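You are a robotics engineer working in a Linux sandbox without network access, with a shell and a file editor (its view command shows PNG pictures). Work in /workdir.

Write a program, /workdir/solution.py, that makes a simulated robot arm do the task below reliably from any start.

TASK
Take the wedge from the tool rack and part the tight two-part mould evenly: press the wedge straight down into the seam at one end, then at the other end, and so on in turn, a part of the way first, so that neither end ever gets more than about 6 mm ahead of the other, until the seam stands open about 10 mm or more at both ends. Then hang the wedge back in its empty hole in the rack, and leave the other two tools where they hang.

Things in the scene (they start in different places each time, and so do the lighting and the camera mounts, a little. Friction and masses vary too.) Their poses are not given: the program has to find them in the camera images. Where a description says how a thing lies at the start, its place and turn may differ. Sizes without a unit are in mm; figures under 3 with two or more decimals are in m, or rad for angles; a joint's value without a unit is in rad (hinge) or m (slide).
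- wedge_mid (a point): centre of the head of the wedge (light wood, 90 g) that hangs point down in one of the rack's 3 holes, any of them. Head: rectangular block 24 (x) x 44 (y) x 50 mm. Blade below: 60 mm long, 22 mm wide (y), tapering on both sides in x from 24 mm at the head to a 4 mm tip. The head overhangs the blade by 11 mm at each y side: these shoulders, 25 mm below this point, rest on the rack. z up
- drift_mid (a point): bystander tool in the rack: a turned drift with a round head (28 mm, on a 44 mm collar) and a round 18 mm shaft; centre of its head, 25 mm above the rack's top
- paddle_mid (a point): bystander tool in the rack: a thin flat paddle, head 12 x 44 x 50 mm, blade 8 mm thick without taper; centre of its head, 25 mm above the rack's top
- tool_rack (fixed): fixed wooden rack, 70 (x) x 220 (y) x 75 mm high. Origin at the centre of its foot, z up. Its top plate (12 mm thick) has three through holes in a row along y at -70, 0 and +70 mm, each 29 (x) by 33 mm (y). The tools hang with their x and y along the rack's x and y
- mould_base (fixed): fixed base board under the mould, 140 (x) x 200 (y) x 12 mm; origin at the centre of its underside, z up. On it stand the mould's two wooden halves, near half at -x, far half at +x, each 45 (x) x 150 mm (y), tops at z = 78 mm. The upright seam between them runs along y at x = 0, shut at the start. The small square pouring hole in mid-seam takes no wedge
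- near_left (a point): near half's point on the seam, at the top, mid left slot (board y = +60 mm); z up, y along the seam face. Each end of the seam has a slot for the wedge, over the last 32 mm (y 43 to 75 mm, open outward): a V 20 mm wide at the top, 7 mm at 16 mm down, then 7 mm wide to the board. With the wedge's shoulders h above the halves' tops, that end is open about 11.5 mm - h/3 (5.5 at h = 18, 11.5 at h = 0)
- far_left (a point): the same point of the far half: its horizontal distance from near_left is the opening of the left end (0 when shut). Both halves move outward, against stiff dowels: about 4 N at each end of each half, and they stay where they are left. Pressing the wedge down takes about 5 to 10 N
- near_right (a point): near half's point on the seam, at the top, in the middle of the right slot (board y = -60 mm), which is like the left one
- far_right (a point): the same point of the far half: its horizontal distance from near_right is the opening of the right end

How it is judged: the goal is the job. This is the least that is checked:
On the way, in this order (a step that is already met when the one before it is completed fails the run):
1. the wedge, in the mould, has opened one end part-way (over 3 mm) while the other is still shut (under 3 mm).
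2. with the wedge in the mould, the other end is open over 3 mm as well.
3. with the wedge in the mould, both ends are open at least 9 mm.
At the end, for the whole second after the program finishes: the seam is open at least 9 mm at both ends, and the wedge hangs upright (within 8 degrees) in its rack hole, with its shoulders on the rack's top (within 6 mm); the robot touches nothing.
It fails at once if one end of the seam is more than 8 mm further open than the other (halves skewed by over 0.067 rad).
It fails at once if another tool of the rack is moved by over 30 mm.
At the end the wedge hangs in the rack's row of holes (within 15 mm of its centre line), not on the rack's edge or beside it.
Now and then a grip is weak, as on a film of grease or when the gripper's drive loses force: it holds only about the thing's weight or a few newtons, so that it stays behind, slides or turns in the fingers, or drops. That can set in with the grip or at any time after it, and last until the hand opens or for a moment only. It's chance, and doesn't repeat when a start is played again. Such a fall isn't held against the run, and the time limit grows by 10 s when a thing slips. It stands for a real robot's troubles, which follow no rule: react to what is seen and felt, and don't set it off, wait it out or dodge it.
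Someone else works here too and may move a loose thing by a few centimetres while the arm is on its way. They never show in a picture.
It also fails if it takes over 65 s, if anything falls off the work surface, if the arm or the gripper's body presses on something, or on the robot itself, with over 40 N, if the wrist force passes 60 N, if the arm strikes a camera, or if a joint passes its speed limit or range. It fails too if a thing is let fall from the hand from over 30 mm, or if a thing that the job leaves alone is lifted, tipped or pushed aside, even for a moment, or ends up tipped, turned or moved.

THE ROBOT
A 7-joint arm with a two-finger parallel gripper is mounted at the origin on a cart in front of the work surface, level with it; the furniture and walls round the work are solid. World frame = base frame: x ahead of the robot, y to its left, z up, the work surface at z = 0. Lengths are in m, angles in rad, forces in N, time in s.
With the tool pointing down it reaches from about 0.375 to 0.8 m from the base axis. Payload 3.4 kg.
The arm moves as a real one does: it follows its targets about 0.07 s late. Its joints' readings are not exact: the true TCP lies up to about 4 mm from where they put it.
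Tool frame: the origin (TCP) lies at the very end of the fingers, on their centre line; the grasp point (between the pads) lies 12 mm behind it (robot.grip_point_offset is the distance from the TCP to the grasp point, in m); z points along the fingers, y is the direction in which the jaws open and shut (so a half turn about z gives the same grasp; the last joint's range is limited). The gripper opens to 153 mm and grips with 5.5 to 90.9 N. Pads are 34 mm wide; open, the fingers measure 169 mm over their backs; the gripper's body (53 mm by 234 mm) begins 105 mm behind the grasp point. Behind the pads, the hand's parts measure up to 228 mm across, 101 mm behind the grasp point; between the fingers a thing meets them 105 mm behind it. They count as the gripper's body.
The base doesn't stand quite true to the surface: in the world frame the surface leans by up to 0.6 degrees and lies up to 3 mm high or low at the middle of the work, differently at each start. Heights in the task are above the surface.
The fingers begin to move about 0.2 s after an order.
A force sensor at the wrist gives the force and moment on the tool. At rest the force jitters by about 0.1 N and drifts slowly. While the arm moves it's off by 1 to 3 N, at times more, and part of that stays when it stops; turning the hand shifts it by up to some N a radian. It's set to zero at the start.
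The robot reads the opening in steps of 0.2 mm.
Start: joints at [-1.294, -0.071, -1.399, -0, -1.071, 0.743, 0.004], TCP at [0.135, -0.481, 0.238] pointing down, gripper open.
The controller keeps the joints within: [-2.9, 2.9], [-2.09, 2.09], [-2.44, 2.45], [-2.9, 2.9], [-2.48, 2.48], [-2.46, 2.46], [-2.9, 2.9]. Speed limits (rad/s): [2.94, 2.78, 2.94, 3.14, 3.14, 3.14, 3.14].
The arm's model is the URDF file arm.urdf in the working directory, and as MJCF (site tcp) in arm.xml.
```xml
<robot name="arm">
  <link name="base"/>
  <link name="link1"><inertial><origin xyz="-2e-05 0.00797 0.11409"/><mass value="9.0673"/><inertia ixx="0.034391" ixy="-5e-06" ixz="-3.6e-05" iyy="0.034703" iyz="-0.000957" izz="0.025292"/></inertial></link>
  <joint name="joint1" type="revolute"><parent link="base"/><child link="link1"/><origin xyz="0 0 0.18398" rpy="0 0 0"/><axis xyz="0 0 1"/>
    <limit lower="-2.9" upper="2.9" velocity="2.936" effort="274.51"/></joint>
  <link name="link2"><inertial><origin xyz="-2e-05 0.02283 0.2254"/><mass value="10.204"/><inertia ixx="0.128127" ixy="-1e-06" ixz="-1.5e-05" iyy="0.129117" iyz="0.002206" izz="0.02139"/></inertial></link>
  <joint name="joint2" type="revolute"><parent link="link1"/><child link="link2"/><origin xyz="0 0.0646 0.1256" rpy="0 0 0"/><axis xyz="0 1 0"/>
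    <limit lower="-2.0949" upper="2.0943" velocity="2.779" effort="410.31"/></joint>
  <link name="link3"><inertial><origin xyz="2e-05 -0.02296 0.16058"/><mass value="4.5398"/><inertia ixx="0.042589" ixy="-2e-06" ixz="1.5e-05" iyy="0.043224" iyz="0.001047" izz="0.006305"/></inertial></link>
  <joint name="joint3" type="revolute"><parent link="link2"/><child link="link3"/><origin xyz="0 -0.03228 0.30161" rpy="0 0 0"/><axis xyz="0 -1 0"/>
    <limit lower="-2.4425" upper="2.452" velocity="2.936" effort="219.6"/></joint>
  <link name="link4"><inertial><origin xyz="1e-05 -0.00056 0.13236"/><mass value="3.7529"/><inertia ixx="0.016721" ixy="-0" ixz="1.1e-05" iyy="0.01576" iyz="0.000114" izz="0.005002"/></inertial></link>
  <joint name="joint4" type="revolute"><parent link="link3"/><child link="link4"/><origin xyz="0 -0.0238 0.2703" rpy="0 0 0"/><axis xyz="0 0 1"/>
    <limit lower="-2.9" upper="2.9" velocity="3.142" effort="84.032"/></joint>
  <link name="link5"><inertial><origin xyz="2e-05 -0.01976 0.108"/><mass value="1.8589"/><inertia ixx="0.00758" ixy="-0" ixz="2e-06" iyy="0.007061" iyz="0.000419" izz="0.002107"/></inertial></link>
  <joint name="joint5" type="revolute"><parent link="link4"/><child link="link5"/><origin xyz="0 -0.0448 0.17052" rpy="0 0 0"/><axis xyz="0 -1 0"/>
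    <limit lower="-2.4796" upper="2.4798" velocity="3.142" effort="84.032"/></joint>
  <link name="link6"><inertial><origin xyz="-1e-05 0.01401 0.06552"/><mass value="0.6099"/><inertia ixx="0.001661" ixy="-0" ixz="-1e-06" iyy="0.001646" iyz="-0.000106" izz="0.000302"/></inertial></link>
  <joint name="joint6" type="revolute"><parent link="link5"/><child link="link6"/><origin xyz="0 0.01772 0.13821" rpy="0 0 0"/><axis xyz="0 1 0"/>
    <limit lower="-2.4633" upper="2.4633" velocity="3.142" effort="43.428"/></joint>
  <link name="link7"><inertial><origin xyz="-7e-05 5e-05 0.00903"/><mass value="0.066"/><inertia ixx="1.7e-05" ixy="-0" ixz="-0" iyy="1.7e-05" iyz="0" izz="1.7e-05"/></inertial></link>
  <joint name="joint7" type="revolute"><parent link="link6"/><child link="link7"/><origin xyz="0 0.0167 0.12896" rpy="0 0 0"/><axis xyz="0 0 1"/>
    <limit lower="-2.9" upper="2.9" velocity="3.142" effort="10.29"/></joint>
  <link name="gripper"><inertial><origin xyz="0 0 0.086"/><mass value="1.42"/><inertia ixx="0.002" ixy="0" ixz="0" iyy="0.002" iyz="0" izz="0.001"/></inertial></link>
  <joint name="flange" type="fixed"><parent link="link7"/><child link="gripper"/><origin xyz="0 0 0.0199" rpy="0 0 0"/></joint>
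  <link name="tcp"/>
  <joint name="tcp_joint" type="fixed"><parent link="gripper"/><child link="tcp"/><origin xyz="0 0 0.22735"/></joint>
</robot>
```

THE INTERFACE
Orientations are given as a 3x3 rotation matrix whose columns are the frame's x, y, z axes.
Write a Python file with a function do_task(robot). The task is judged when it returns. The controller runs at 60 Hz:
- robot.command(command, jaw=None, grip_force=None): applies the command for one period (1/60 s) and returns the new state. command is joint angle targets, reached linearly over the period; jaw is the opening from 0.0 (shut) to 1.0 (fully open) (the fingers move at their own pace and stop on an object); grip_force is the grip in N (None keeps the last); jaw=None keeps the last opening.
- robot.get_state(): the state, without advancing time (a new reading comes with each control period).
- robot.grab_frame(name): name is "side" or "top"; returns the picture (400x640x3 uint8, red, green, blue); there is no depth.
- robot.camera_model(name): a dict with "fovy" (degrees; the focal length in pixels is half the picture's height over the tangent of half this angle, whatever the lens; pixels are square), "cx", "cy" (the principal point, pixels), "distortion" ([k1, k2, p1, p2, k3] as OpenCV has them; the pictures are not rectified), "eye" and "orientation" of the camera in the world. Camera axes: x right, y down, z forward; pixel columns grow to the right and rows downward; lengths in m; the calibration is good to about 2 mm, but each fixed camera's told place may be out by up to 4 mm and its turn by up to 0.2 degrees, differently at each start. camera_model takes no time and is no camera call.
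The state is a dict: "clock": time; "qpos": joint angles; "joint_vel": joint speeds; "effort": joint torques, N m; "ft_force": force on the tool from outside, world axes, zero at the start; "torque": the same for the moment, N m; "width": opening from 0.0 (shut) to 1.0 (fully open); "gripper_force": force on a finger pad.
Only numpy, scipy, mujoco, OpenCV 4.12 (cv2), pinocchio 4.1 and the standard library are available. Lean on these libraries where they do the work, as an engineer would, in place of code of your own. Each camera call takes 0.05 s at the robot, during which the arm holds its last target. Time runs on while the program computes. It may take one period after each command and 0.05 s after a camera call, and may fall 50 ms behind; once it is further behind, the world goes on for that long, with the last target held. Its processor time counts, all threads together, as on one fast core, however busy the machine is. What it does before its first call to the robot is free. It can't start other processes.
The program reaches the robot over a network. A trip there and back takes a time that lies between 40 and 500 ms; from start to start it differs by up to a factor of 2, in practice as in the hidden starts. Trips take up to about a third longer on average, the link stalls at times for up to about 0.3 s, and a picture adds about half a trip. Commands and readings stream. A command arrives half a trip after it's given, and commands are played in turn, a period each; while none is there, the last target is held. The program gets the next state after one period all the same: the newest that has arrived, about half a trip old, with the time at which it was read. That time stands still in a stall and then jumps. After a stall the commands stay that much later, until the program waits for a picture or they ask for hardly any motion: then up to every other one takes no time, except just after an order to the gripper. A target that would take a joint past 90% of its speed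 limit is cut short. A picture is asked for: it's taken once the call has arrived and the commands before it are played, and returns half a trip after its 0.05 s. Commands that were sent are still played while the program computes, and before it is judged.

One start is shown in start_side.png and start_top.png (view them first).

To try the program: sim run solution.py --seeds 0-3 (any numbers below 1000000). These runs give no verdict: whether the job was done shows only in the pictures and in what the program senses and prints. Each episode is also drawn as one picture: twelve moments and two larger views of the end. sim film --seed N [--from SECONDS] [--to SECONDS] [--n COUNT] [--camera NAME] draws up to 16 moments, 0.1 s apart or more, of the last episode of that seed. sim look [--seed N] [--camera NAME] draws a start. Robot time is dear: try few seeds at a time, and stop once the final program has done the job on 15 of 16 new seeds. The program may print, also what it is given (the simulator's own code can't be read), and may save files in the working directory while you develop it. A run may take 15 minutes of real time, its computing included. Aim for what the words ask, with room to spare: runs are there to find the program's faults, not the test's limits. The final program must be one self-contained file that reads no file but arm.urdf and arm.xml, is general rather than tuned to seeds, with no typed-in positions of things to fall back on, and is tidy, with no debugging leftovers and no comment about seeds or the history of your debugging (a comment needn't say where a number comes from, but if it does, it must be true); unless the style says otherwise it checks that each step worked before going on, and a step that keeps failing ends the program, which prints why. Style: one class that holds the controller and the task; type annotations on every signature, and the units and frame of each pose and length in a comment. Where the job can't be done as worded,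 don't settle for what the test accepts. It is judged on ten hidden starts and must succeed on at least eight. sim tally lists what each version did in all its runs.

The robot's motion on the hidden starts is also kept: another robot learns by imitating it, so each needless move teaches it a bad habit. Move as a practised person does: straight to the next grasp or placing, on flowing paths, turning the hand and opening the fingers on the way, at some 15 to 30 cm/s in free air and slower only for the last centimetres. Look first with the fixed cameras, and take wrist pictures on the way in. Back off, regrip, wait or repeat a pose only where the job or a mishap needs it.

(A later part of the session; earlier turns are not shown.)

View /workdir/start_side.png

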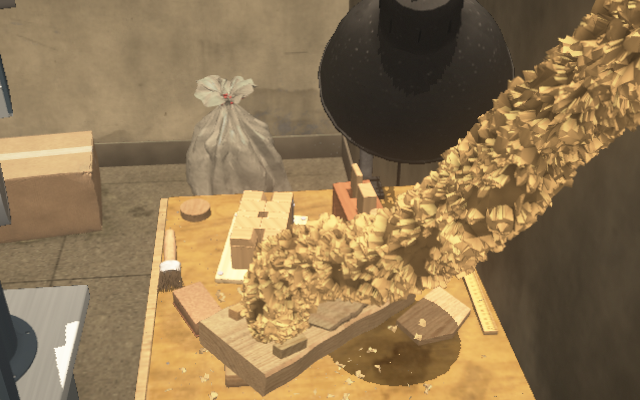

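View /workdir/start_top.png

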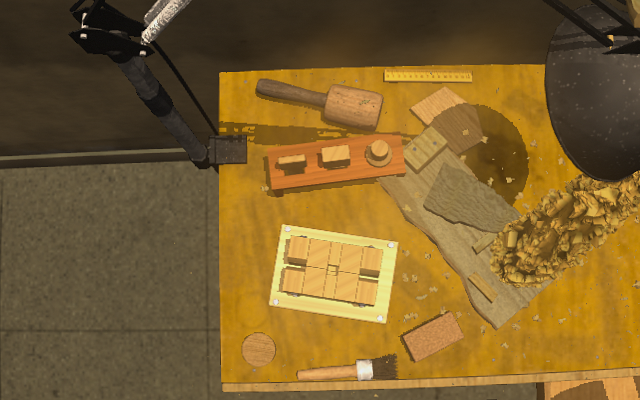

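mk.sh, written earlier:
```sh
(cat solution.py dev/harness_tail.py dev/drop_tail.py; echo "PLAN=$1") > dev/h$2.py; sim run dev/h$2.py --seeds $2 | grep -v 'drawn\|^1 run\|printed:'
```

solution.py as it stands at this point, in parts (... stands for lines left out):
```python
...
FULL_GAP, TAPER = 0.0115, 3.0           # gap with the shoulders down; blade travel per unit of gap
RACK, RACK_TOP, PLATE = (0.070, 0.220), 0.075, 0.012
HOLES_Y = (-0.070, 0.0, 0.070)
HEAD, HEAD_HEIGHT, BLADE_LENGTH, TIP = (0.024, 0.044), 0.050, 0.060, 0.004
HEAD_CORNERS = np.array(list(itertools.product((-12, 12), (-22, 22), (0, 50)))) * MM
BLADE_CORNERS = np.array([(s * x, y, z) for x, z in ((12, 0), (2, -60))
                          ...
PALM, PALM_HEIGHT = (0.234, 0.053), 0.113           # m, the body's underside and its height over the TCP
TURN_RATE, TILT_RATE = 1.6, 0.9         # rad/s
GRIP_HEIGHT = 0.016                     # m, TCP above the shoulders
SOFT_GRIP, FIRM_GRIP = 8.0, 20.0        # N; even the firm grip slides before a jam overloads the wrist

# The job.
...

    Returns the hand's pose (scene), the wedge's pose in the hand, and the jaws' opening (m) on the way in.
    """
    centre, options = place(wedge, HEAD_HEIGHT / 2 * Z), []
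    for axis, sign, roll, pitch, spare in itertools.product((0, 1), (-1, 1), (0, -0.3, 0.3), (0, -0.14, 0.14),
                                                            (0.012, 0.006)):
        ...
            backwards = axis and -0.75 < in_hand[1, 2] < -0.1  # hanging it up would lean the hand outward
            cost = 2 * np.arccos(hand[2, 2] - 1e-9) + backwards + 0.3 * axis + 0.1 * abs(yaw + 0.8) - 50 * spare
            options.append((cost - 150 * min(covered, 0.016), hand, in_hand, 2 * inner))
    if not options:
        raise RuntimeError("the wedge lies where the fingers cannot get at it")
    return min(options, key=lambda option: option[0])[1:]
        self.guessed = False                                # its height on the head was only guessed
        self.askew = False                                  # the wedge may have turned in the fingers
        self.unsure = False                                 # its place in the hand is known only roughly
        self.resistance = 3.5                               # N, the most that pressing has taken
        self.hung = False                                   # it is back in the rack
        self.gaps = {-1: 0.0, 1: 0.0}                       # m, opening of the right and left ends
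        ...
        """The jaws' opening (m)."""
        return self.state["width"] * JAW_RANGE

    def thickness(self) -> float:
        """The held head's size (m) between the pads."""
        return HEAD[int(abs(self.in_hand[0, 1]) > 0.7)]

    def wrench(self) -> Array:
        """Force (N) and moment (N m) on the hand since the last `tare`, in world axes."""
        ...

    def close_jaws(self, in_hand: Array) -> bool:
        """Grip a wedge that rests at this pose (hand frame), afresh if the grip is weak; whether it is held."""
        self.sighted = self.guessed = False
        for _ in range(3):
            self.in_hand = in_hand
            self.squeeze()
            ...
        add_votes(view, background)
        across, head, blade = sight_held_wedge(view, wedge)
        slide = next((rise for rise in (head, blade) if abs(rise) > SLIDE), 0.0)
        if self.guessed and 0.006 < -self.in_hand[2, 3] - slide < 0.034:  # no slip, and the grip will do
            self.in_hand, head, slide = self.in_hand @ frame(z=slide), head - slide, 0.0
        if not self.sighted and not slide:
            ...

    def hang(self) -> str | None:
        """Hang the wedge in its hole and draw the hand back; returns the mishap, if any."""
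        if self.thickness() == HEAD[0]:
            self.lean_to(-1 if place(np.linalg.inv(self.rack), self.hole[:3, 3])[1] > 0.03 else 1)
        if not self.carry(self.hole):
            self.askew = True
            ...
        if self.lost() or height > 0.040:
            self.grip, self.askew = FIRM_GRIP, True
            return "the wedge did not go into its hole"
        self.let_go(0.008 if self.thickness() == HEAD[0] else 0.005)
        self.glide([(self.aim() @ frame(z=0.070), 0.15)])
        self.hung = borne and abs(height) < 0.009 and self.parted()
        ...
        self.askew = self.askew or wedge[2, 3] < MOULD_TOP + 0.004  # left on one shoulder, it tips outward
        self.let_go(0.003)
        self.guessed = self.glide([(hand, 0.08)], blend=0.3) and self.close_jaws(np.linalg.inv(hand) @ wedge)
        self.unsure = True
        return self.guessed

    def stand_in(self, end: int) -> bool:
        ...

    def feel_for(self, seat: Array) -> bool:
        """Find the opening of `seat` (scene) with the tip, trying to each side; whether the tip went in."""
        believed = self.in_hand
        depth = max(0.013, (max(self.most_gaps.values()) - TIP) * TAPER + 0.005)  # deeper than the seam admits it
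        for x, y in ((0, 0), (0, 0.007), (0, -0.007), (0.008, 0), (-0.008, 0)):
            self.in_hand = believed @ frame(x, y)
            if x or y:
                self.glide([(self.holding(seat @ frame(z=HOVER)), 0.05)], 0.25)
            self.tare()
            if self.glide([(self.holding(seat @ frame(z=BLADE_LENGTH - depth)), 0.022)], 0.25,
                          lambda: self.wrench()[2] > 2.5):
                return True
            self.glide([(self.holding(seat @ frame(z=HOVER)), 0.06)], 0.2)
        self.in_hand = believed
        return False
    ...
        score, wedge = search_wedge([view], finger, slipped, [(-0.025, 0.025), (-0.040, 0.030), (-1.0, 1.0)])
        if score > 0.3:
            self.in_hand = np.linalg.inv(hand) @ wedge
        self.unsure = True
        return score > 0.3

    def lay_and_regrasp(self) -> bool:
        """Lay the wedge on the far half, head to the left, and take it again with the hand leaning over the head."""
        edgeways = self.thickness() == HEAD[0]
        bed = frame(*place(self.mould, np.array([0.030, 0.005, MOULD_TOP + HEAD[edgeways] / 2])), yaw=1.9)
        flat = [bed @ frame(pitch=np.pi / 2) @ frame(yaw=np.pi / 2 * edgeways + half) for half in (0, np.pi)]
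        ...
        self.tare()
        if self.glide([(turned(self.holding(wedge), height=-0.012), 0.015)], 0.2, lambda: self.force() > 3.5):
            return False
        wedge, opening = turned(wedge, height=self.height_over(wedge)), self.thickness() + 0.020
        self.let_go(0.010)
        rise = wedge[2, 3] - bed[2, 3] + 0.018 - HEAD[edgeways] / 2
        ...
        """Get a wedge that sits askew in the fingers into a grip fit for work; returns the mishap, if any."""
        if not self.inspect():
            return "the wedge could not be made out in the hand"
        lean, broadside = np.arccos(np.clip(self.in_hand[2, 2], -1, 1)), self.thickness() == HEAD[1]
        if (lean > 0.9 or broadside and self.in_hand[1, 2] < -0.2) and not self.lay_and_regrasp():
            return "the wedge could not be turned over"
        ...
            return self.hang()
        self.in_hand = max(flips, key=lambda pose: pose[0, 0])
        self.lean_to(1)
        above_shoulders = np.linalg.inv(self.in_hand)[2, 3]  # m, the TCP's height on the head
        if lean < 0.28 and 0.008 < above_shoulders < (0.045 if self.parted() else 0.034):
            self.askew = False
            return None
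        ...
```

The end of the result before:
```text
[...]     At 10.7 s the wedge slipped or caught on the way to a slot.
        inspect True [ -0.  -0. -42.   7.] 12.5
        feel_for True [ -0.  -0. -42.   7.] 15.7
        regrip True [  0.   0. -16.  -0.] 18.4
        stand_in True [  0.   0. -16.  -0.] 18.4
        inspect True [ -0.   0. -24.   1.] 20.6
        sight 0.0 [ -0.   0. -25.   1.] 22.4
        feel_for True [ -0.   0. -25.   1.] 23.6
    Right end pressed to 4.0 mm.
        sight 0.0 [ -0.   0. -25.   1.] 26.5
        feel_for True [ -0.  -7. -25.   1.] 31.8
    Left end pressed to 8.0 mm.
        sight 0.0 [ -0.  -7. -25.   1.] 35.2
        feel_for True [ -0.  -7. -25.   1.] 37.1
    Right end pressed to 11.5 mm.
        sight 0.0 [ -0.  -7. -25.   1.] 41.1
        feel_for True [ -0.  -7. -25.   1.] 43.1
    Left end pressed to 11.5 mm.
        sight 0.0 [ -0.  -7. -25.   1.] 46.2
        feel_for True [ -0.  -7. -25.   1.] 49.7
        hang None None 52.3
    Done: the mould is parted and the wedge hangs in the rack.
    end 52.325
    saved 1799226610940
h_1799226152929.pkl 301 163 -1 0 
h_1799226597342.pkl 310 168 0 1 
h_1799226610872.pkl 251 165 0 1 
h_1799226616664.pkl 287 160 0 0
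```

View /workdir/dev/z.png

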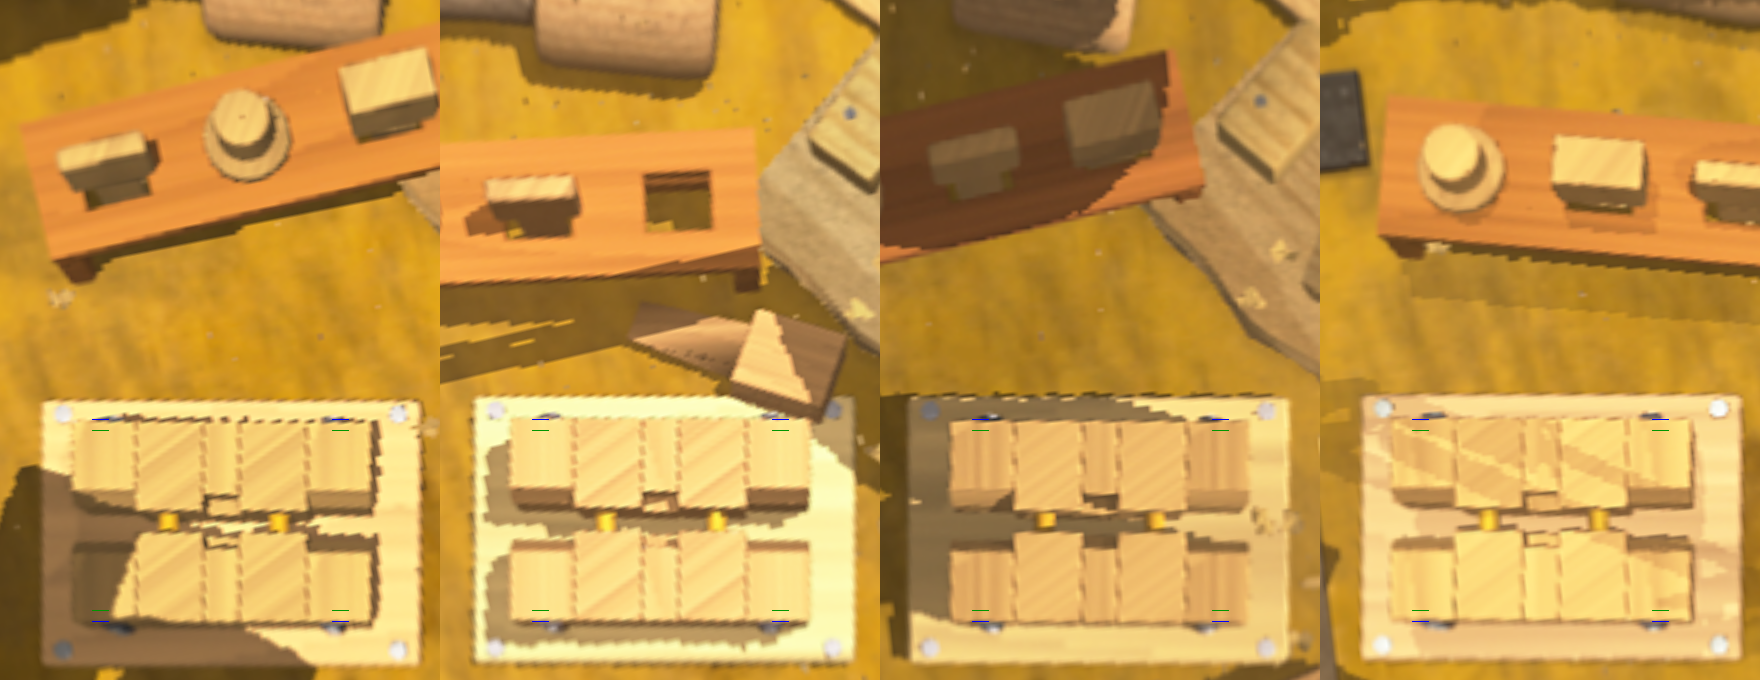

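```bash
cd /workdir; python - <<'E'
s=open('solution.py').read()
def rep(a,b):
    global s
    assert s.count(a)==1,(a,s.count(a)); s=s.replace(a,b)
a=s.index("    centre, options = place(wedge"); b=s.index("    if not options:")
s=s[:a]+'''    holds = [(0, HEAD[0], HEAD_HEIGHT / 2, HEAD_CORNERS, 0.0), (1, HEAD[1], HEAD_HEIGHT / 2, HEAD_CORNERS, 0.3)]
    if wedge[2, 2] < 0.3:  # a lying wedge can also be moved by its blade
        holds.append((1, BLADE_WIDTH, -0.028, BLADE_CORNERS - 0.005 * X * np.sign(BLADE_CORNERS), 1.5))
    options = []
    for hold, sign, roll, pitch, spare in itertools.product(holds, (-1, 1), (0, -0.3, 0.3), (0, -0.14, 0.14),
                                                            (0.012, 0.006)):
        axis, thickness, along, corners, cost = hold
        jaws, centre = sign * wedge[:3, axis], place(wedge, along * Z)
        if abs(jaws[2]) > 0.72:
            continue
        square = frame(*centre, np.arctan2(jaws[1], jaws[0]), -np.arcsin(jaws[2]), roll)
        hand, inner = square @ frame(pitch=pitch), thickness / 2 + spare
        fingers = list(itertools.product((-inner - FINGER, -inner, inner, inner + FINGER),
                                         (-PAD_WIDTH / 2, 0, PAD_WIDTH / 2), [0]))
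        palm = list(itertools.product(np.linspace(-0.5, 0.5, 13) * PALM[0], (-PALM[1] / 2, PALM[1] / 2), [PALM_HEIGHT]))
        points = place(hand, np.array(fingers + palm))
        depth = min(np.min(points[:, 2] - ground(points, mould, rack, tools=True)) - 0.003, 0.005)
        hand, in_hand = hand @ frame(z=-depth), frame(z=depth) @ np.linalg.inv(square) @ wedge
        covered = place(in_hand, corners)[:, 2].max()  # m of the wedge between the pads
        yaw = coordinates(hand)[3]
        last_joint = np.arctan2(centre[1], centre[0]) - yaw - np.pi / 2
        if covered > 0.006 and abs(last_joint) < 2.6:
            cost += axis and -0.75 < in_hand[1, 2] < -0.1  # hanging it up would lean the hand outward
            cost += 2 * np.arccos(hand[2, 2] - 1e-9) + 0.1 * abs(yaw + 0.8) - 50 * spare - 150 * min(covered, 0.016)
            options.append((cost, hand, in_hand, 2 * inner))
'''+s[b:]
rep("HEAD, HEAD_HEIGHT, BLADE_LENGTH, TIP = (0.024, 0.044), 0.050, 0.060, 0.004","HEAD, HEAD_HEIGHT = (0.024, 0.044), 0.050\nBLADE_LENGTH, BLADE_WIDTH, TIP = 0.060, 0.022, 0.004")
rep('''    def thickness(self) -> float:
        """The held head's size (m) between the pads."""
        return HEAD[int(abs(self.in_hand[0, 1]) > 0.7)]
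''','''    def broadside(self) -> bool:
        """Whether the jaws span the wedge's y axis, not its x axis as they usually do."""
        return bool(abs(self.in_hand[0, 1]) > 0.7)

    def grip_height(self) -> float:
        """How far (m) the TCP is above the held wedge's shoulders, along the wedge's axis."""
        return float(np.linalg.inv(self.in_hand)[2, 3])

    def thickness(self) -> float:
        """The held wedge's size (m) between the pads."""
        return BLADE_WIDTH if self.broadside() and self.grip_height() < -0.012 else HEAD[self.broadside()]
''')
rep("if self.thickness() == HEAD[0]:\n            self.lean_to","if not self.broadside():\n            self.lean_to")
rep("self.let_go(0.008 if self.thickness() == HEAD[0] else 0.005)","self.let_go(0.005 if self.broadside() else 0.008)")
rep("edgeways = self.thickness() == HEAD[0]","edgeways = not self.broadside()")
rep("self.height_over(wedge)), self.thickness() + 0.020","self.height_over(wedge)), HEAD[not edgeways] + 0.020")
rep("1, 1)), self.thickness() == HEAD[1]","1, 1)), self.broadside()")
rep("        above_shoulders = np.linalg.inv(self.in_hand)[2, 3]  # m, the TCP's height on the head\n","")
rep("0.008 < above_shoulders <","0.008 < self.grip_height() <")
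rep("0.006 < -self.in_hand[2, 3] - slide < 0.034","0.006 < self.grip_height() - slide < 0.034")
rep("8.0, 20.0        # N;","8.0, 17.0        # N;")
rep('''        believed = self.in_hand
''','''        if any(np.linalg.norm(seat[:3, 3] - known) < 0.008 for known in self.felt):
            return True
        believed = self.in_hand
        outward = -0.007 * np.sign(place(np.linalg.inv(self.mould), seat[:3, 3])[1])  # as a shift of the wedge in the hand
''')
rep("((0, 0), (0, 0.007), (0, -0.007), (0.008, 0), (-0.008, 0))","((0, 0), (0, outward), (0, -outward), (0.008, 0), (-0.008, 0))")
rep('''            if x or y:
''','''            if x or y:
                self.felt = []
''')
rep('''                          lambda: self.wrench()[2] > 2.5):
''','''                          lambda: self.wrench()[2] > 2.5):
                self.felt.append(seat[:3, 3])
''')
rep("        self.sighted = self.guessed = False\n","        self.sighted, self.guessed, self.felt = False, False, []\n")
rep("        self.unsure = True\n        return score > 0.3","        self.unsure, self.felt = True, []\n        return score > 0.3")
rep("        self.resistance = 3.5  ","        self.felt: list[Array] = []                         # m, scene: seats found by feel since then\n        self.resistance = 3.5  ")
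open('solution.py','w').write(s)
E
(sh dev/mk.sh "('drop',4,.55)" 21 >dev/o3 & sh dev/mk.sh "('stay',0,0)" 22 > dev/o4; wait); cat dev/o[34]; cat solution.py | sed -n '/^def plan_pick/,$p'; awk 'length>120{print FILENAME": "FNR}' solution.py
```

```text
seed 21: ran (29.02 s, 2.48 s of it while the program computed)
  peaks (forces smoothed over 0.04 s; joint_speed as a share of its limit): {'wrist_N': 13.85, 'joint_speed': 0.41}
    fault drop 4 0.55
        sight 0.0 [  0.   0. -17.   0.] 7.7
    Right end pressed to 4.0 mm.
        sight 0.0 [  0.   0. -17.   0.] 10.8
    Left end pressed to 8.0 mm.
        sight 0.0 [  0.   0. -17.   0.] 14.2
    Right end pressed to 11.5 mm, shoulder felt.
        sight 0.0 [  0.   0. -17.   0.] 18.2
    Left end pressed to 11.5 mm, shoulder felt.
        hang the wedge slipped or caught on the way to the rack [  0.   0. -16.   0.] 21.9
    At 21.9 s the wedge slipped or caught on the way to the rack.
        regrasp_below False [  0.   0. -16.   0.] 21.9
    Stopped the wedge lies where the fingers cannot get at it
    end 26.7083
    saved 1799226687821
seed 22: ran (36.18 s, 0.26 s of it while the program computed)
  peaks (forces smoothed over 0.04 s; joint_speed as a share of its limit): {'wrist_N': 14.81, 'joint_speed': 0.41}
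    fault stay 0 0
    At 7.2 s the wedge slipped or caught on the way to a slot.
        regrasp_below False [  0.   0. -16.   0.] 7.2
        retrieve None [  0.   0. -16.   0.] 12.8
        sight 0.0 [  0.   0. -16.   0.] 15.3
    Right end pressed to 4.0 mm.
        sight 0.0 [  0.   0. -16.   0.] 18.4
    Left end pressed to 8.0 mm.
        sight 0.0 [  0.   0. -16.   0.] 21.9
    Right end pressed to 11.5 mm, shoulder felt.
        sight 0.0 [  0.   0. -16.   0.] 25.9
    Left end pressed to 11.5 mm, shoulder felt.
        hang None None 32.6
    Done: the mould is parted and the wedge hangs in the rack.
    end 32.6167
    saved 1799226690384
def plan_pick(wedge: Array, mould: Array, rack: Array) -> tuple[Array, Array, float]:
    """A grasp from above for a wedge at any pose (scene).

    Returns the hand's pose (scene), the wedge's pose in the hand, and the jaws' opening (m) on the way in.
    """
    holds = [(0, HEAD[0], HEAD_HEIGHT / 2, HEAD_CORNERS, 0.0), (1, HEAD[1], HEAD_HEIGHT / 2, HEAD_CORNERS, 0.3)]
    if wedge[2, 2] < 0.3:  # a lying wedge can also be moved by its blade
        holds.append((1, BLADE_WIDTH, -0.028, BLADE_CORNERS - 0.005 * X * np.sign(BLADE_CORNERS), 1.5))
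    options = []
    for hold, sign, roll, pitch, spare in itertools.product(holds, (-1, 1), (0, -0.3, 0.3), (0, -0.14, 0.14),
                                                            (0.012, 0.006)):
        axis, thickness, along, corners, cost = hold
        jaws, centre = sign * wedge[:3, axis], place(wedge, along * Z)
        if abs(jaws[2]) > 0.72:
            continue
        square = frame(*centre, np.arctan2(jaws[1], jaws[0]), -np.arcsin(jaws[2]), roll)
        hand, inner = square @ frame(pitch=pitch), thickness / 2 + spare
        fingers = list(itertools.product((-inner - FINGER, -inner, inner, inner + FINGER),
                                         (-PAD_WIDTH / 2, 0, PAD_WIDTH / 2), [0]))
        palm = list(itertools.product(np.linspace(-0.5, 0.5, 13) * PALM[0], (-PALM[1] / 2, PALM[1] / 2), [PALM_HEIGHT]))
        points = place(hand, np.array(fingers + palm))
        depth = min(np.min(points[:, 2] - ground(points, mould, rack, tools=True)) - 0.003, 0.005)
        hand, in_hand = hand @ frame(z=-depth), frame(z=depth) @ np.linalg.inv(square) @ wedge
        covered = place(in_hand, corners)[:, 2].max()  # m of the wedge between the pads
        yaw = coordinates(hand)[3]
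        last_joint = np.arctan2(centre[1], centre[0]) - yaw - np.pi / 2
        if covered > 0.006 and abs(last_joint) < 2.6:
            cost += axis and -0.75 < in_hand[1, 2] < -0.1  # hanging it up would lean the hand outward
            cost += 2 * np.arccos(hand[2, 2] - 1e-9) + 0.1 * abs(yaw + 0.8) - 50 * spare - 150 * min(covered, 0.016)
            options.append((cost, hand, in_hand, 2 * inner))
    if not options:
        raise RuntimeError("the wedge lies where the fingers cannot get at it")
    return min(options, key=lambda option: option[0])[1:]


class MouldParter:
    """The arm's controller and the task."""

    def __init__(self, robot: Any) -> None:
        self.model = mujoco.MjModel.from_xml_path("arm.xml")
        self.data = mujoco.MjData(self.model)
        self.robot = robot
        self.state = robot.get_state()
        self.rest = np.array(self.state["qpos"])            # rad, the posture that the arm stays near
        self.joints = self.rest.copy()                      # rad, the last joint targets
        self.target = coordinates(self.forward(self.rest))  # the hand's last target (world)
        self.bias = np.zeros(3)                             # m, world minus scene
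        self.jaw, self.grip = 1.0, SOFT_GRIP                # share of the jaws' range; N
        self.zero = np.zeros(6)                             # N and N m, the wrist sensor's free reading
        self.side_offset = np.zeros(3)                      # m, the side camera's error against the scene
        self.backgrounds: dict[str, View] = {}              # both views before the arm came in
        self.mould = self.rack = self.hole = np.eye(4)      # poses (scene); `hole` is on the rack's top
        self.in_hand: Array | None = None                   # the wedge's pose (hand frame) while held
        self.sighted = False                                # this grip has been seen from the side
        self.guessed = False                                # its height on the head was only guessed
        self.askew = False                                  # the wedge may have turned in the fingers
        self.unsure = False                                 # its place in the hand is known only roughly
        self.felt: list[Array] = []                         # m, scene: seats found by feel since then
        self.resistance = 3.5                               # N, the most that pressing has taken
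        self.hung = False                                   # it is back in the rack
        self.gaps = {-1: 0.0, 1: 0.0}                       # m, opening of the right and left ends
        self.sure_gaps = dict(self.gaps)                    # m, the same without a press still unconfirmed
        self.most_gaps = dict(self.gaps)                    # m, the same had every press gone as planned

    # Senses

    def look(self, name: str) -> View:
        """Take a picture, undistort it and derive its channels; colour ratios hardly change in shadow."""
        picture, model = self.robot.grab_frame(name), self.robot.camera_model(name)
        self.state = self.robot.get_state()
        focal = picture.shape[0] / 2 / np.tan(np.radians(model["fovy"]) / 2)
        matrix = np.array([[focal, 0, model["cx"]], [0, focal, model["cy"]], [0, 0, 1]])
        rgb = cv2.undistort(picture, matrix, np.asarray(model["distortion"], float)).astype(np.float32) + 1
        r, g, b = cv2.split(rgb)
        return {"eye": np.asarray(model["eye"]) - self.side_offset * (name == "side"),
                "lens": matrix @ np.asarray(model["orientation"]).T,
                "rgb": rgb, "log": np.log(rgb), "light": np.log(g), "tint": cv2.merge([g / r, b / g]),
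                "pale": b / g, "warm": r - b, "red": -g / r - 0.6 * np.clip((g - b) / np.maximum(r - b, 8), 0, 1)}

    def forward(self, joints: Array) -> Array:
        """The hand's pose (world) at these joint angles (rad)."""
        self.data.qpos[:] = joints
        mujoco.mj_kinematics(self.model, self.data)
        pose, tcp = np.eye(4), self.data.site("tcp")
        pose[:3, :3], pose[:3, 3] = tcp.xmat.reshape(3, 3) @ TOOL_IN_HAND, tcp.xpos
        return pose

    def hand(self) -> Array:
        """The hand's measured pose (scene)."""
        return frame(*-self.bias) @ self.forward(self.state["qpos"])

    def aim(self) -> Array:
        """The hand's commanded pose (scene)."""
        return frame(*-self.bias) @ frame(*self.target)

    def height_over(self, seat: Array) -> float:
        """Measured height (m) of the held wedge's shoulders above the pose `seat` (scene)."""
        return float((self.hand() @ self.in_hand)[2, 3] - seat[2, 3])

    def width(self) -> float:
        """The jaws' opening (m)."""
        return self.state["width"] * JAW_RANGE

    def broadside(self) -> bool:
        """Whether the jaws span the wedge's y axis, not its x axis as they usually do."""
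        return bool(abs(self.in_hand[0, 1]) > 0.7)

    def grip_height(self) -> float:
        """How far (m) the TCP is above the held wedge's shoulders, along the wedge's axis."""
        return float(np.linalg.inv(self.in_hand)[2, 3])

    def thickness(self) -> float:
        """The held wedge's size (m) between the pads."""
        return BLADE_WIDTH if self.broadside() and self.grip_height() < -0.012 else HEAD[self.broadside()]

    def wrench(self) -> Array:
        """Force (N) and moment (N m) on the hand since the last `tare`, in world axes."""
        return np.r_[self.state["ft_force"], self.state["torque"]] - self.zero

    def force(self) -> float:
        """Size of the force (N) on the hand."""
        return float(np.linalg.norm(self.wrench()[:3]))

    def tare(self, share: float = 1.0) -> None:
        """Take (this share of) the present wrist reading as that of a free hand."""
        self.zero = self.zero + share * self.wrench()

    def lost(self) -> bool:
        """Whether the jaws have shut on the place where the wedge's head was."""
        return self.in_hand is not None and self.width() < self.thickness() - 5 * MM

    def weak(self) -> bool:
        """Whether the pads press far less than they were told to."""
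        return self.state["gripper_force"] < 0.6 * self.grip

    # Motion

    def solve(self, pose: Array, joints: Array) -> Array:
        """Joint angles (rad) near `joints` that put the hand at the nearby `pose` (world)."""
        jacobian = np.zeros((6, 7))
        for pull in (0.05, 0.0):
            now = self.forward(joints)
            mujoco.mj_comPos(self.model, self.data)
            mujoco.mj_jacSite(self.model, self.data, jacobian[:3], jacobian[3:], self.model.site("tcp").id)
            error = np.r_[pose[:3, 3] - now[:3, 3], Rotation.from_matrix(pose[:3, :3] @ now[:3, :3].T).as_rotvec()]
            relax = pull * np.array([0, 1, 1, 3, 1, 1, 0]) * (self.rest - joints)
            joints = joints + relax + np.linalg.pinv(jacobian) @ (error - jacobian @ relax)
        return joints

    def step(self, target: Array) -> None:
        """Command the hand to these coordinates (world) for one period."""
        joints = self.solve(frame(*target), self.joints)
        if np.any(abs(joints) > self.model.jnt_range[:, 1] - 0.02) or np.any(abs(joints - self.joints) > 2.7 * PERIOD):
            raise RuntimeError("the arm cannot follow the path")
        self.tare(3 * np.linalg.norm(target[3:] - self.target[3:]))  # turning the hand shifts the sensor's zero
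        self.target, self.joints = target, joints
        self.state = self.robot.command(joints, self.jaw, self.grip)

    def hold(self, seconds: float, until: Callable[[], bool] = bool) -> None:
        """Keep still for this long, or `until` comes true."""
        for _ in range(round(seconds / PERIOD)):
            self.step(self.target)
            if until():
                return

    def give_way(self) -> Array:
        """Shift along the jaws' axis, away from a one-sided push; returns the shift (m, world)."""
        axes = frame(*self.target)[:3, :3]
        moment = self.wrench()[3:] @ axes[:, 1]  # far less noisy than the force itself
        shift = -axes[:, 0] * np.sign(moment) * np.clip((abs(moment) - 0.35) * 7 * MM, 0, 8 * MM) * PERIOD
        self.bias = self.bias + shift
        return shift

    def glide(self, legs: list[Leg], blend: float = 0.45, until: Callable[[], bool] = bool,
              yielding: bool = False) -> bool:
        """Move along the legs, rounding their corners over `blend` seconds.

        Stops early and returns False if `until` comes true, the wedge is lost or the hand runs into something.
        """
        corners, times = [self.target - np.r_[self.bias, 0, 0, 0]], [0.0]
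        for pose, speed in legs:
            stops = [coordinates(pose)]
            if abs(stops[0][3] - corners[-1][3]) > 0.8:  # turn upright: a leaning wrist would sweep a wide circle
                stops[:0] = [corner * (1, 1, 1, 1, 0, 0) for corner in (corners[-1], stops[0])]
            for stop in stops:
                change = stop - corners[-1]
                corners.append(stop)
                times.append(times[-1] + max(np.linalg.norm(change[:3]) / speed, abs(change[3]) / TURN_RATE,
                                             np.linalg.norm(change[4:]) / TILT_RATE, 1e-4))
        count = round(blend / PERIOD)
        window = np.hanning(count + 2)[1:-1]
        clock = np.arange(1 - count, times[-1] / PERIOD + count) * PERIOD
        path = np.array([np.convolve(np.interp(clock, times, values), window / window.sum(), "valid")
                         for values in np.array(corners).T]).T
        limit = 15.0
        for index, point in enumerate(path[1:]):
            if index < 20:  # the load that the last move ended with is still being read
                limit = max(limit, self.force() + 10)
            if yielding:
                self.give_way()
            self.step(point + np.r_[self.bias, 0, 0, 0])
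            if until() or self.lost() or self.force() > limit:
                return False
        return True

    def holding(self, wedge: Array) -> Array:
        """The hand's pose (scene) that puts the held wedge at the pose `wedge` (scene)."""
        return wedge @ np.linalg.inv(self.in_hand)

    def raised(self, height: float) -> Leg:
        """The leg straight up until the TCP is at least this high (m, scene)."""
        return turned(self.aim(), height=max(height - self.aim()[2, 3], 0)), 0.15

    def open_jaws(self, opening: float) -> None:
        """Order the jaws to this opening (m); they move while the arm goes on."""
        self.in_hand, self.jaw, self.grip = None, opening / JAW_RANGE, SOFT_GRIP

    def let_go(self, spare: float) -> None:
        """Open by `spare` (m) on each side and wait until the pads are off the head."""
        thickness = self.thickness()
        self.open_jaws(thickness + 2 * spare)
        self.hold(1.0, lambda: self.width() > thickness + 2 * MM)

    def squeeze(self) -> None:
        """Close gently, let the hand centre itself on the head, then grip firmly."""
        self.jaw, self.grip = 0.0, SOFT_GRIP
        self.hold(0.15)
        self.tare()
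        self.hold(1.0, lambda: self.state["gripper_force"] > 2 or self.lost())
        for grip in (SOFT_GRIP, FIRM_GRIP):
            self.grip, calm = grip, 0
            for _ in range(45):
                shift = self.give_way()
                self.step(self.target + np.r_[shift, 0, 0, 0])
                calm = calm + 1 if np.linalg.norm(shift) < 0.02 * MM else 0
                if calm >= (30 if self.weak() else 6) or self.lost():
< truncated lines 272-368 >
....sighted, self.guessed = True, False
        return slide

    def lower(self, seat: Array, stages: list[tuple[float, float]], until: Callable[[], bool]) -> bool:
        """Lower the wedge into `seat` (scene) through stages of height (m) and speed (m/s); False if stopped."""
        if self.unsure and not self.feel_for(seat):
            return False
        self.tare()
        return self.glide([(self.holding(seat @ frame(z=height)), speed) for height, speed in stages],
                          blend=0.4, until=until, yielding=True)

    def check_hold(self, end: int) -> str | None:
        """Bring the wedge over this slot and see that it still sits right; returns the mishap, if any."""
        if not self.carry(self.slot(end)):
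            self.askew = True
            return "the wedge slipped or caught on the way to a slot"
        slide = self.sight()
        if slide or self.weak():
            self.in_hand, self.askew = self.in_hand @ frame(z=slide), slide < 0
            if not self.stand_in(end):
                self.askew = True
            return "the wedge slid in the fingers" if slide else "the grip went weak"
        self.sure_gaps = dict(self.gaps)  # the wedge kept its place, so it went as deep as the hand did
        return None

    def press(self, end: int) -> str | None:
        """Drive the wedge down until this end is a step ahead of the other; returns the mishap, if any."""
        seat, bite = self.slot(end), shoulder_height(self.gaps[end])
        gap = min(self.gaps[-end] + GAP_STEP, FULL_GAP)
        self.most_gaps[end] = max(self.most_gaps[end], gap)
        stages = [(bite + 0.010, 0.08), (shoulder_height(gap), 0.035)]
        if gap == FULL_GAP:  # creep the last of the way, feeling for the shoulder's touch
            stages[1:] = [(0.0035, 0.035), (-0.003, 0.008)]

        def home() -> bool:
            return self.height_over(seat) < SLIDE and self.wrench()[2] > self.resistance + 3.5

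        def slipping() -> bool:
            return self.weak() and self.height_over(seat) < bite

        arrived = self.lower(seat, stages, lambda: home() or slipping() or self.force() > JAM)
        if self.lost():
            return "the wedge slipped out in the slot"
        if slipping():
            self.regrip()
            return "the grip was too weak to press"
        felt = bool(home())
        if felt:
            self.in_hand = self.in_hand @ frame(z=-self.height_over(seat))
            self.sure_gaps[end] = gap
        elif arrived:
            self.resistance = max(self.resistance, self.wrench()[2])
        else:
            self.askew = True
            return "the wedge jammed on its way into the slot"
        self.gaps[end] = gap
        print(f"{'Left' if end > 0 else 'Right'} end pressed to {gap / MM:.1f} mm{', shoulder felt' * felt}.")
        return None

    def hang(self) -> str | None:
        """Hang the wedge in its hole and draw the hand back; returns the mishap, if any."""
        if not self.broadside():
            self.lean_to(-1 if place(np.linalg.inv(self.rack), self.hole[:3, 3])[1] > 0.03 else 1)
        if not self.carry(self.hole):
            self.askew = True
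            return "the wedge slipped or caught on the way to the rack"
        self.grip = SOFT_GRIP
        borne = not self.lower(self.hole, [(0.015, 0.10), (0.003, 0.04), (-0.009, 0.010)],
                               lambda: self.wrench()[2] > 4.5 or self.force() > JAM)
        height = self.height_over(self.hole)
        if self.lost() or height > 0.040:
            self.grip, self.askew = FIRM_GRIP, True
            return "the wedge did not go into its hole"
        self.let_go(0.005 if self.broadside() else 0.008)
        self.glide([(self.aim() @ frame(z=0.070), 0.15)])
        self.hung = borne and abs(height) < 0.009 and self.parted()
        return None if self.hung else "the wedge was put in the rack and needs a fresh look"

    def work(self) -> str | None:
        """Press the ends in turn, then hang the wedge up; returns the mishap that interrupts this, if any."""
        while not self.hung:
            if self.in_hand is None or self.lost():
                return "the wedge is not in the hand"
            if self.askew:
                mishap = self.straighten()
            elif self.parted():
                mishap = self.hang()
            elif min(self.gaps.values()) >= FULL_GAP:  # the last press was not felt home, so look before leaving
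                mishap = self.check_hold(min(self.sure_gaps, key=self.sure_gaps.get))
            else:
                end = min(self.gaps, key=self.gaps.get)
                mishap = self.check_hold(end) or self.press(end)
            if mishap:
                return mishap
        return None

    def run(self) -> None:
        """Do the job, putting mishaps right as they come."""
        wedge = self.survey()
        self.grasp(wedge, self.swing_in(wedge))
        for count in itertools.count():
            mishap = self.work()
            if mishap is None:
                print("Done: the mould is parted and the wedge hangs in the rack.")
                return
            if count == MISHAPS:
                raise RuntimeError(f"{mishap}, after {count} earlier mishaps")
            print(f"At {self.state['clock']:.1f} s {mishap}.")
            if self.in_hand is None or self.lost() and not self.regrasp_below():
                self.retrieve()
            self.gaps = dict(self.sure_gaps)

    # Putting mishaps right

    def regrip(self) -> bool:
        """Open a little round the wedge, which stands in a slot, and grip it afresh from above."""
        wedge = self.hand() @ self.in_hand
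        hand = wedge @ frame(z=GRIP_HEIGHT, yaw=np.pi * (self.in_hand[0, 0] < 0))
        self.askew = self.askew or wedge[2, 3] < MOULD_TOP + 0.004  # left on one shoulder, it tips outward
        self.let_go(0.003)
        self.guessed = self.glide([(hand, 0.08)], blend=0.3) and self.close_jaws(np.linalg.inv(hand) @ wedge)
        self.unsure = True
        return self.guessed

    def stand_in(self, end: int) -> bool:
        """Set the wedge, now just above this slot, down in it and grip it afresh; whether that worked."""
        seat = self.mould @ frame(y=end * (SLOT_Y - 0.002), z=MOULD_TOP)  # well inside, where it stands steadier
        rest = shoulder_height(self.most_gaps[end])
        stages = [(rest + 0.008, 0.05), (rest - 0.002, 0.015)]
        if not self.lower(seat, stages, lambda: self.force() > JAM) and self.height_over(seat) > 0.040:
            return False
        return not self.lost() and self.regrip()

    def feel_for(self, seat: Array) -> bool:
        """Find the opening of `seat` (scene) with the tip, trying to each side; whether the tip went in."""
        if any(np.linalg.norm(seat[:3, 3] - known) < 0.008 for known in self.felt):
            return True
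        believed = self.in_hand
        outward = -0.007 * np.sign(place(np.linalg.inv(self.mould), seat[:3, 3])[1])  # as a shift of the wedge in the hand
        depth = max(0.013, (max(self.most_gaps.values()) - TIP) * TAPER + 0.005)  # deeper than the seam admits it
        for x, y in ((0, 0), (0, outward), (0, -outward), (0.008, 0), (-0.008, 0)):
            self.in_hand = believed @ frame(x, y)
            if x or y:
                self.felt = []
                self.glide([(self.holding(seat @ frame(z=HOVER)), 0.05)], 0.25)
            self.tare()
            if self.glide([(self.holding(seat @ frame(z=BLADE_LENGTH - depth)), 0.022)], 0.25,
                          lambda: self.wrench()[2] > 2.5):
                self.felt.append(seat[:3, 3])
                return True
            self.glide([(self.holding(seat @ frame(z=HOVER)), 0.06)], 0.2)
        self.in_hand = believed
        return False

    def lean_to(self, side: int) -> None:
        """Choose the wedge's half turn: a leaning hand leans to this side (+1 left), clear of the lamp and its arm."""
        if self.in_hand[2, 1] * side < -0.12:
            self.in_hand = self.in_hand @ frame(yaw=np.pi)

    def regrasp_below(self) -> bool:
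        """If the wedge was lost right over its hole or a slot, take it up from there; whether that worked."""
        held = self.hand() @ self.in_hand
        for rest in [self.hole] + [self.slot(end) @ frame(z=shoulder_height(gap)) for end, gap in self.most_gaps.items()]:
            if np.linalg.norm(held[:2, 3] - rest[:2, 3]) < 0.012 and held[2, 2] > 0.99:
                stayed = held[2, 3] - rest[2, 3] < HEAD_HEIGHT - GRIP_HEIGHT + 0.012
                if rest is self.hole and (self.parted() or not stayed):
                    break
                self.open_jaws(HEAD[0] + 0.030)
                self.hold(1.0, lambda: self.width() > HEAD[0] + 0.020)
                self.askew = not stayed or rest is not self.hole and rest[2, 3] < MOULD_TOP + 0.004
                self.unsure = self.unsure or rest is not self.hole
                self.guessed = self.grasp(rest, [])
                return self.guessed
        return False

    def retrieve(self) -> None:
        """Move out of the cameras' way, find the wedge, and pick it up unless its work is done."""
        self.open_jaws(HEAD[0] + 0.030)
        bearing = np.arctan2(self.mould[1, 3], self.mould[0, 3]) + 0.55
        self.glide([self.raised(0.20), (frame(0.55 * np.cos(bearing), 0.55 * np.sin(bearing), 0.25), 0.30)])
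        self.hold(0.1)
        top = self.look("top")
        hanging = find_hanging_wedge(top, self.rack)
        self.askew = self.unsure = hanging is None
        if hanging is not None:
            self.hung = self.parted()
            if not self.hung:
                self.grasp(hanging[0], [(hanging[0] @ frame(x=-0.08, z=0.13), 0.30), (hanging[0] @ frame(z=0.10), 0.25)])
            return
        side = self.look("side")
        add_votes(top, self.backgrounds["top"])
        add_votes(side, self.backgrounds["side"])
        wedge = find_loose_wedge([top, side], self.mould, self.rack)
        if self.pick(*plan_pick(wedge, self.mould, self.rack)):
            draw = 0.035 * (wedge[:3, 2] if wedge[2, 2] > 0.6 else Z)  # along the blade, if that is in the seam
            self.glide([(frame(*draw) @ self.aim(), 0.08)], 0.3)

    def pick(self, hand: Array, in_hand: Array, opening: float) -> bool:
        """Take the wedge with the hand at this pose (scene), opened this far (m); see `plan_pick`."""
        self.open_jaws(opening)
        back = hand @ frame(z=0.045)
        above = turned(back, height=max(0.17 - back[2, 3], 0))
        self.glide([(above, 0.25), (back, 0.15)])
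        self.tare()
        down = [(hand @ frame(z=0.008), 0.05), (hand @ frame(z=-0.005), 0.015)]
        if not self.glide(down, 0.25, lambda: self.force() > 4.5):
            self.glide([(self.hand() @ frame(z=0.002), 0.04)], 0.2)
        in_hand = frame(z=-place(np.linalg.inv(hand), self.aim()[:3, 3])[2]) @ in_hand
        return self.close_jaws(in_hand)

    def inspect(self) -> bool:
        """Show the side camera the plane in which the wedge can slip, and measure its pose in the hand."""
        show = frame(*place(self.mould, np.array([-0.03, 0, MOULD_TOP + 0.16])), yaw=-np.pi / 2)
        if not self.glide([self.raised(0.19), (show, 0.20)]):
            return False
        self.hold(0.15)
        view, hand = self.look("side"), self.hand()
        add_votes(view, self.backgrounds["side"])
        head = place(self.in_hand, HEAD_HEIGHT / 2 * Z)

        def slipped(parameters: Array) -> tuple[Array, Array]:
            turns = Rotation.from_euler("x", parameters[2][:, None]).as_matrix() @ self.in_hand[:3, :3]
            places = head + parameters[:2].T @ [Y, Z] - turns[:, :, 2] * HEAD_HEIGHT / 2
            return hand[:3, :3] @ turns, place(hand, places)

        finger = (hand, np.array([self.thickness() / 2, -PAD_WIDTH / 2 - 3 * MM, -3 * MM]),
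                  np.array([self.thickness() / 2 + FINGER, PAD_WIDTH / 2 + 3 * MM, PALM_HEIGHT]))
        score, wedge = search_wedge([view], finger, slipped, [(-0.025, 0.025), (-0.040, 0.030), (-1.0, 1.0)])
        if score > 0.3:
            self.in_hand = np.linalg.inv(hand) @ wedge
        self.unsure, self.felt = True, []
        return score > 0.3

    def lay_and_regrasp(self) -> bool:
        """Lay the wedge on the far half, head to the left, and take it again with the hand leaning over the head."""
        edgeways = not self.broadside()
        bed = frame(*place(self.mould, np.array([0.030, 0.005, MOULD_TOP + HEAD[edgeways] / 2])), yaw=1.9)
        flat = [bed @ frame(pitch=np.pi / 2) @ frame(yaw=np.pi / 2 * edgeways + half) for half in (0, np.pi)]
        wedge = max(flat, key=lambda pose: self.holding(pose)[2, 2])
        if not self.glide([(turned(self.holding(wedge), height=0.050), 0.20),
                           (turned(self.holding(wedge), height=0.012), 0.10)]):
            return False
        self.tare()
        if self.glide([(turned(self.holding(wedge), height=-0.012), 0.015)], 0.2, lambda: self.force() > 3.5):
            return False
        wedge, opening = turned(wedge, height=self.height_over(wedge)), HEAD[not edgeways] + 0.020
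        self.let_go(0.010)
        rise = wedge[2, 3] - bed[2, 3] + 0.018 - HEAD[edgeways] / 2
        hand = bed @ frame(x=0.022, z=rise, yaw=-np.pi / 2, roll=-0.9)
        self.glide([self.raised(0.16)])
        return self.pick(hand, np.linalg.inv(hand) @ wedge, opening)

    def straighten(self) -> str | None:
        """Get a wedge that sits askew in the fingers into a grip fit for work; returns the mishap, if any."""
        if not self.inspect():
            return "the wedge could not be made out in the hand"
        lean, broadside = np.arccos(np.clip(self.in_hand[2, 2], -1, 1)), self.broadside()
        if (lean > 0.9 or broadside and self.in_hand[1, 2] < -0.2) and not self.lay_and_regrasp():
            return "the wedge could not be turned over"
        flips = [self.in_hand @ frame(yaw=half) for half in (0, np.pi)]
        if broadside:  # it cannot be pressed that way: hang it up, with the hand leaning towards the robot
            self.in_hand, self.askew = max(flips, key=lambda pose: pose[1, 0]), False
            return self.hang()
        self.in_hand = max(flips, key=lambda pose: pose[0, 0])
        self.lean_to(1)
        if lean < 0.28 and 0.008 < self.grip_height() < (0.045 if self.parted() else 0.034):
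            self.askew = False
            return None
        end = min(self.most_gaps, key=self.most_gaps.get)  # the tighter slot holds it up better
        return None if self.carry(self.slot(end)) and self.stand_in(end) else "the wedge could not be stood in the mould"


def do_task(robot: Any) -> None:
    """Do the job, or print why it was given up."""
    try:
        MouldParter(robot).run()
    except RuntimeError as reason:
        print(f"Stopped: {reason}.")
solution.py: 255
solution.py: 879
solution.py: 903
solution.py: 928
solution.py: 1010
```

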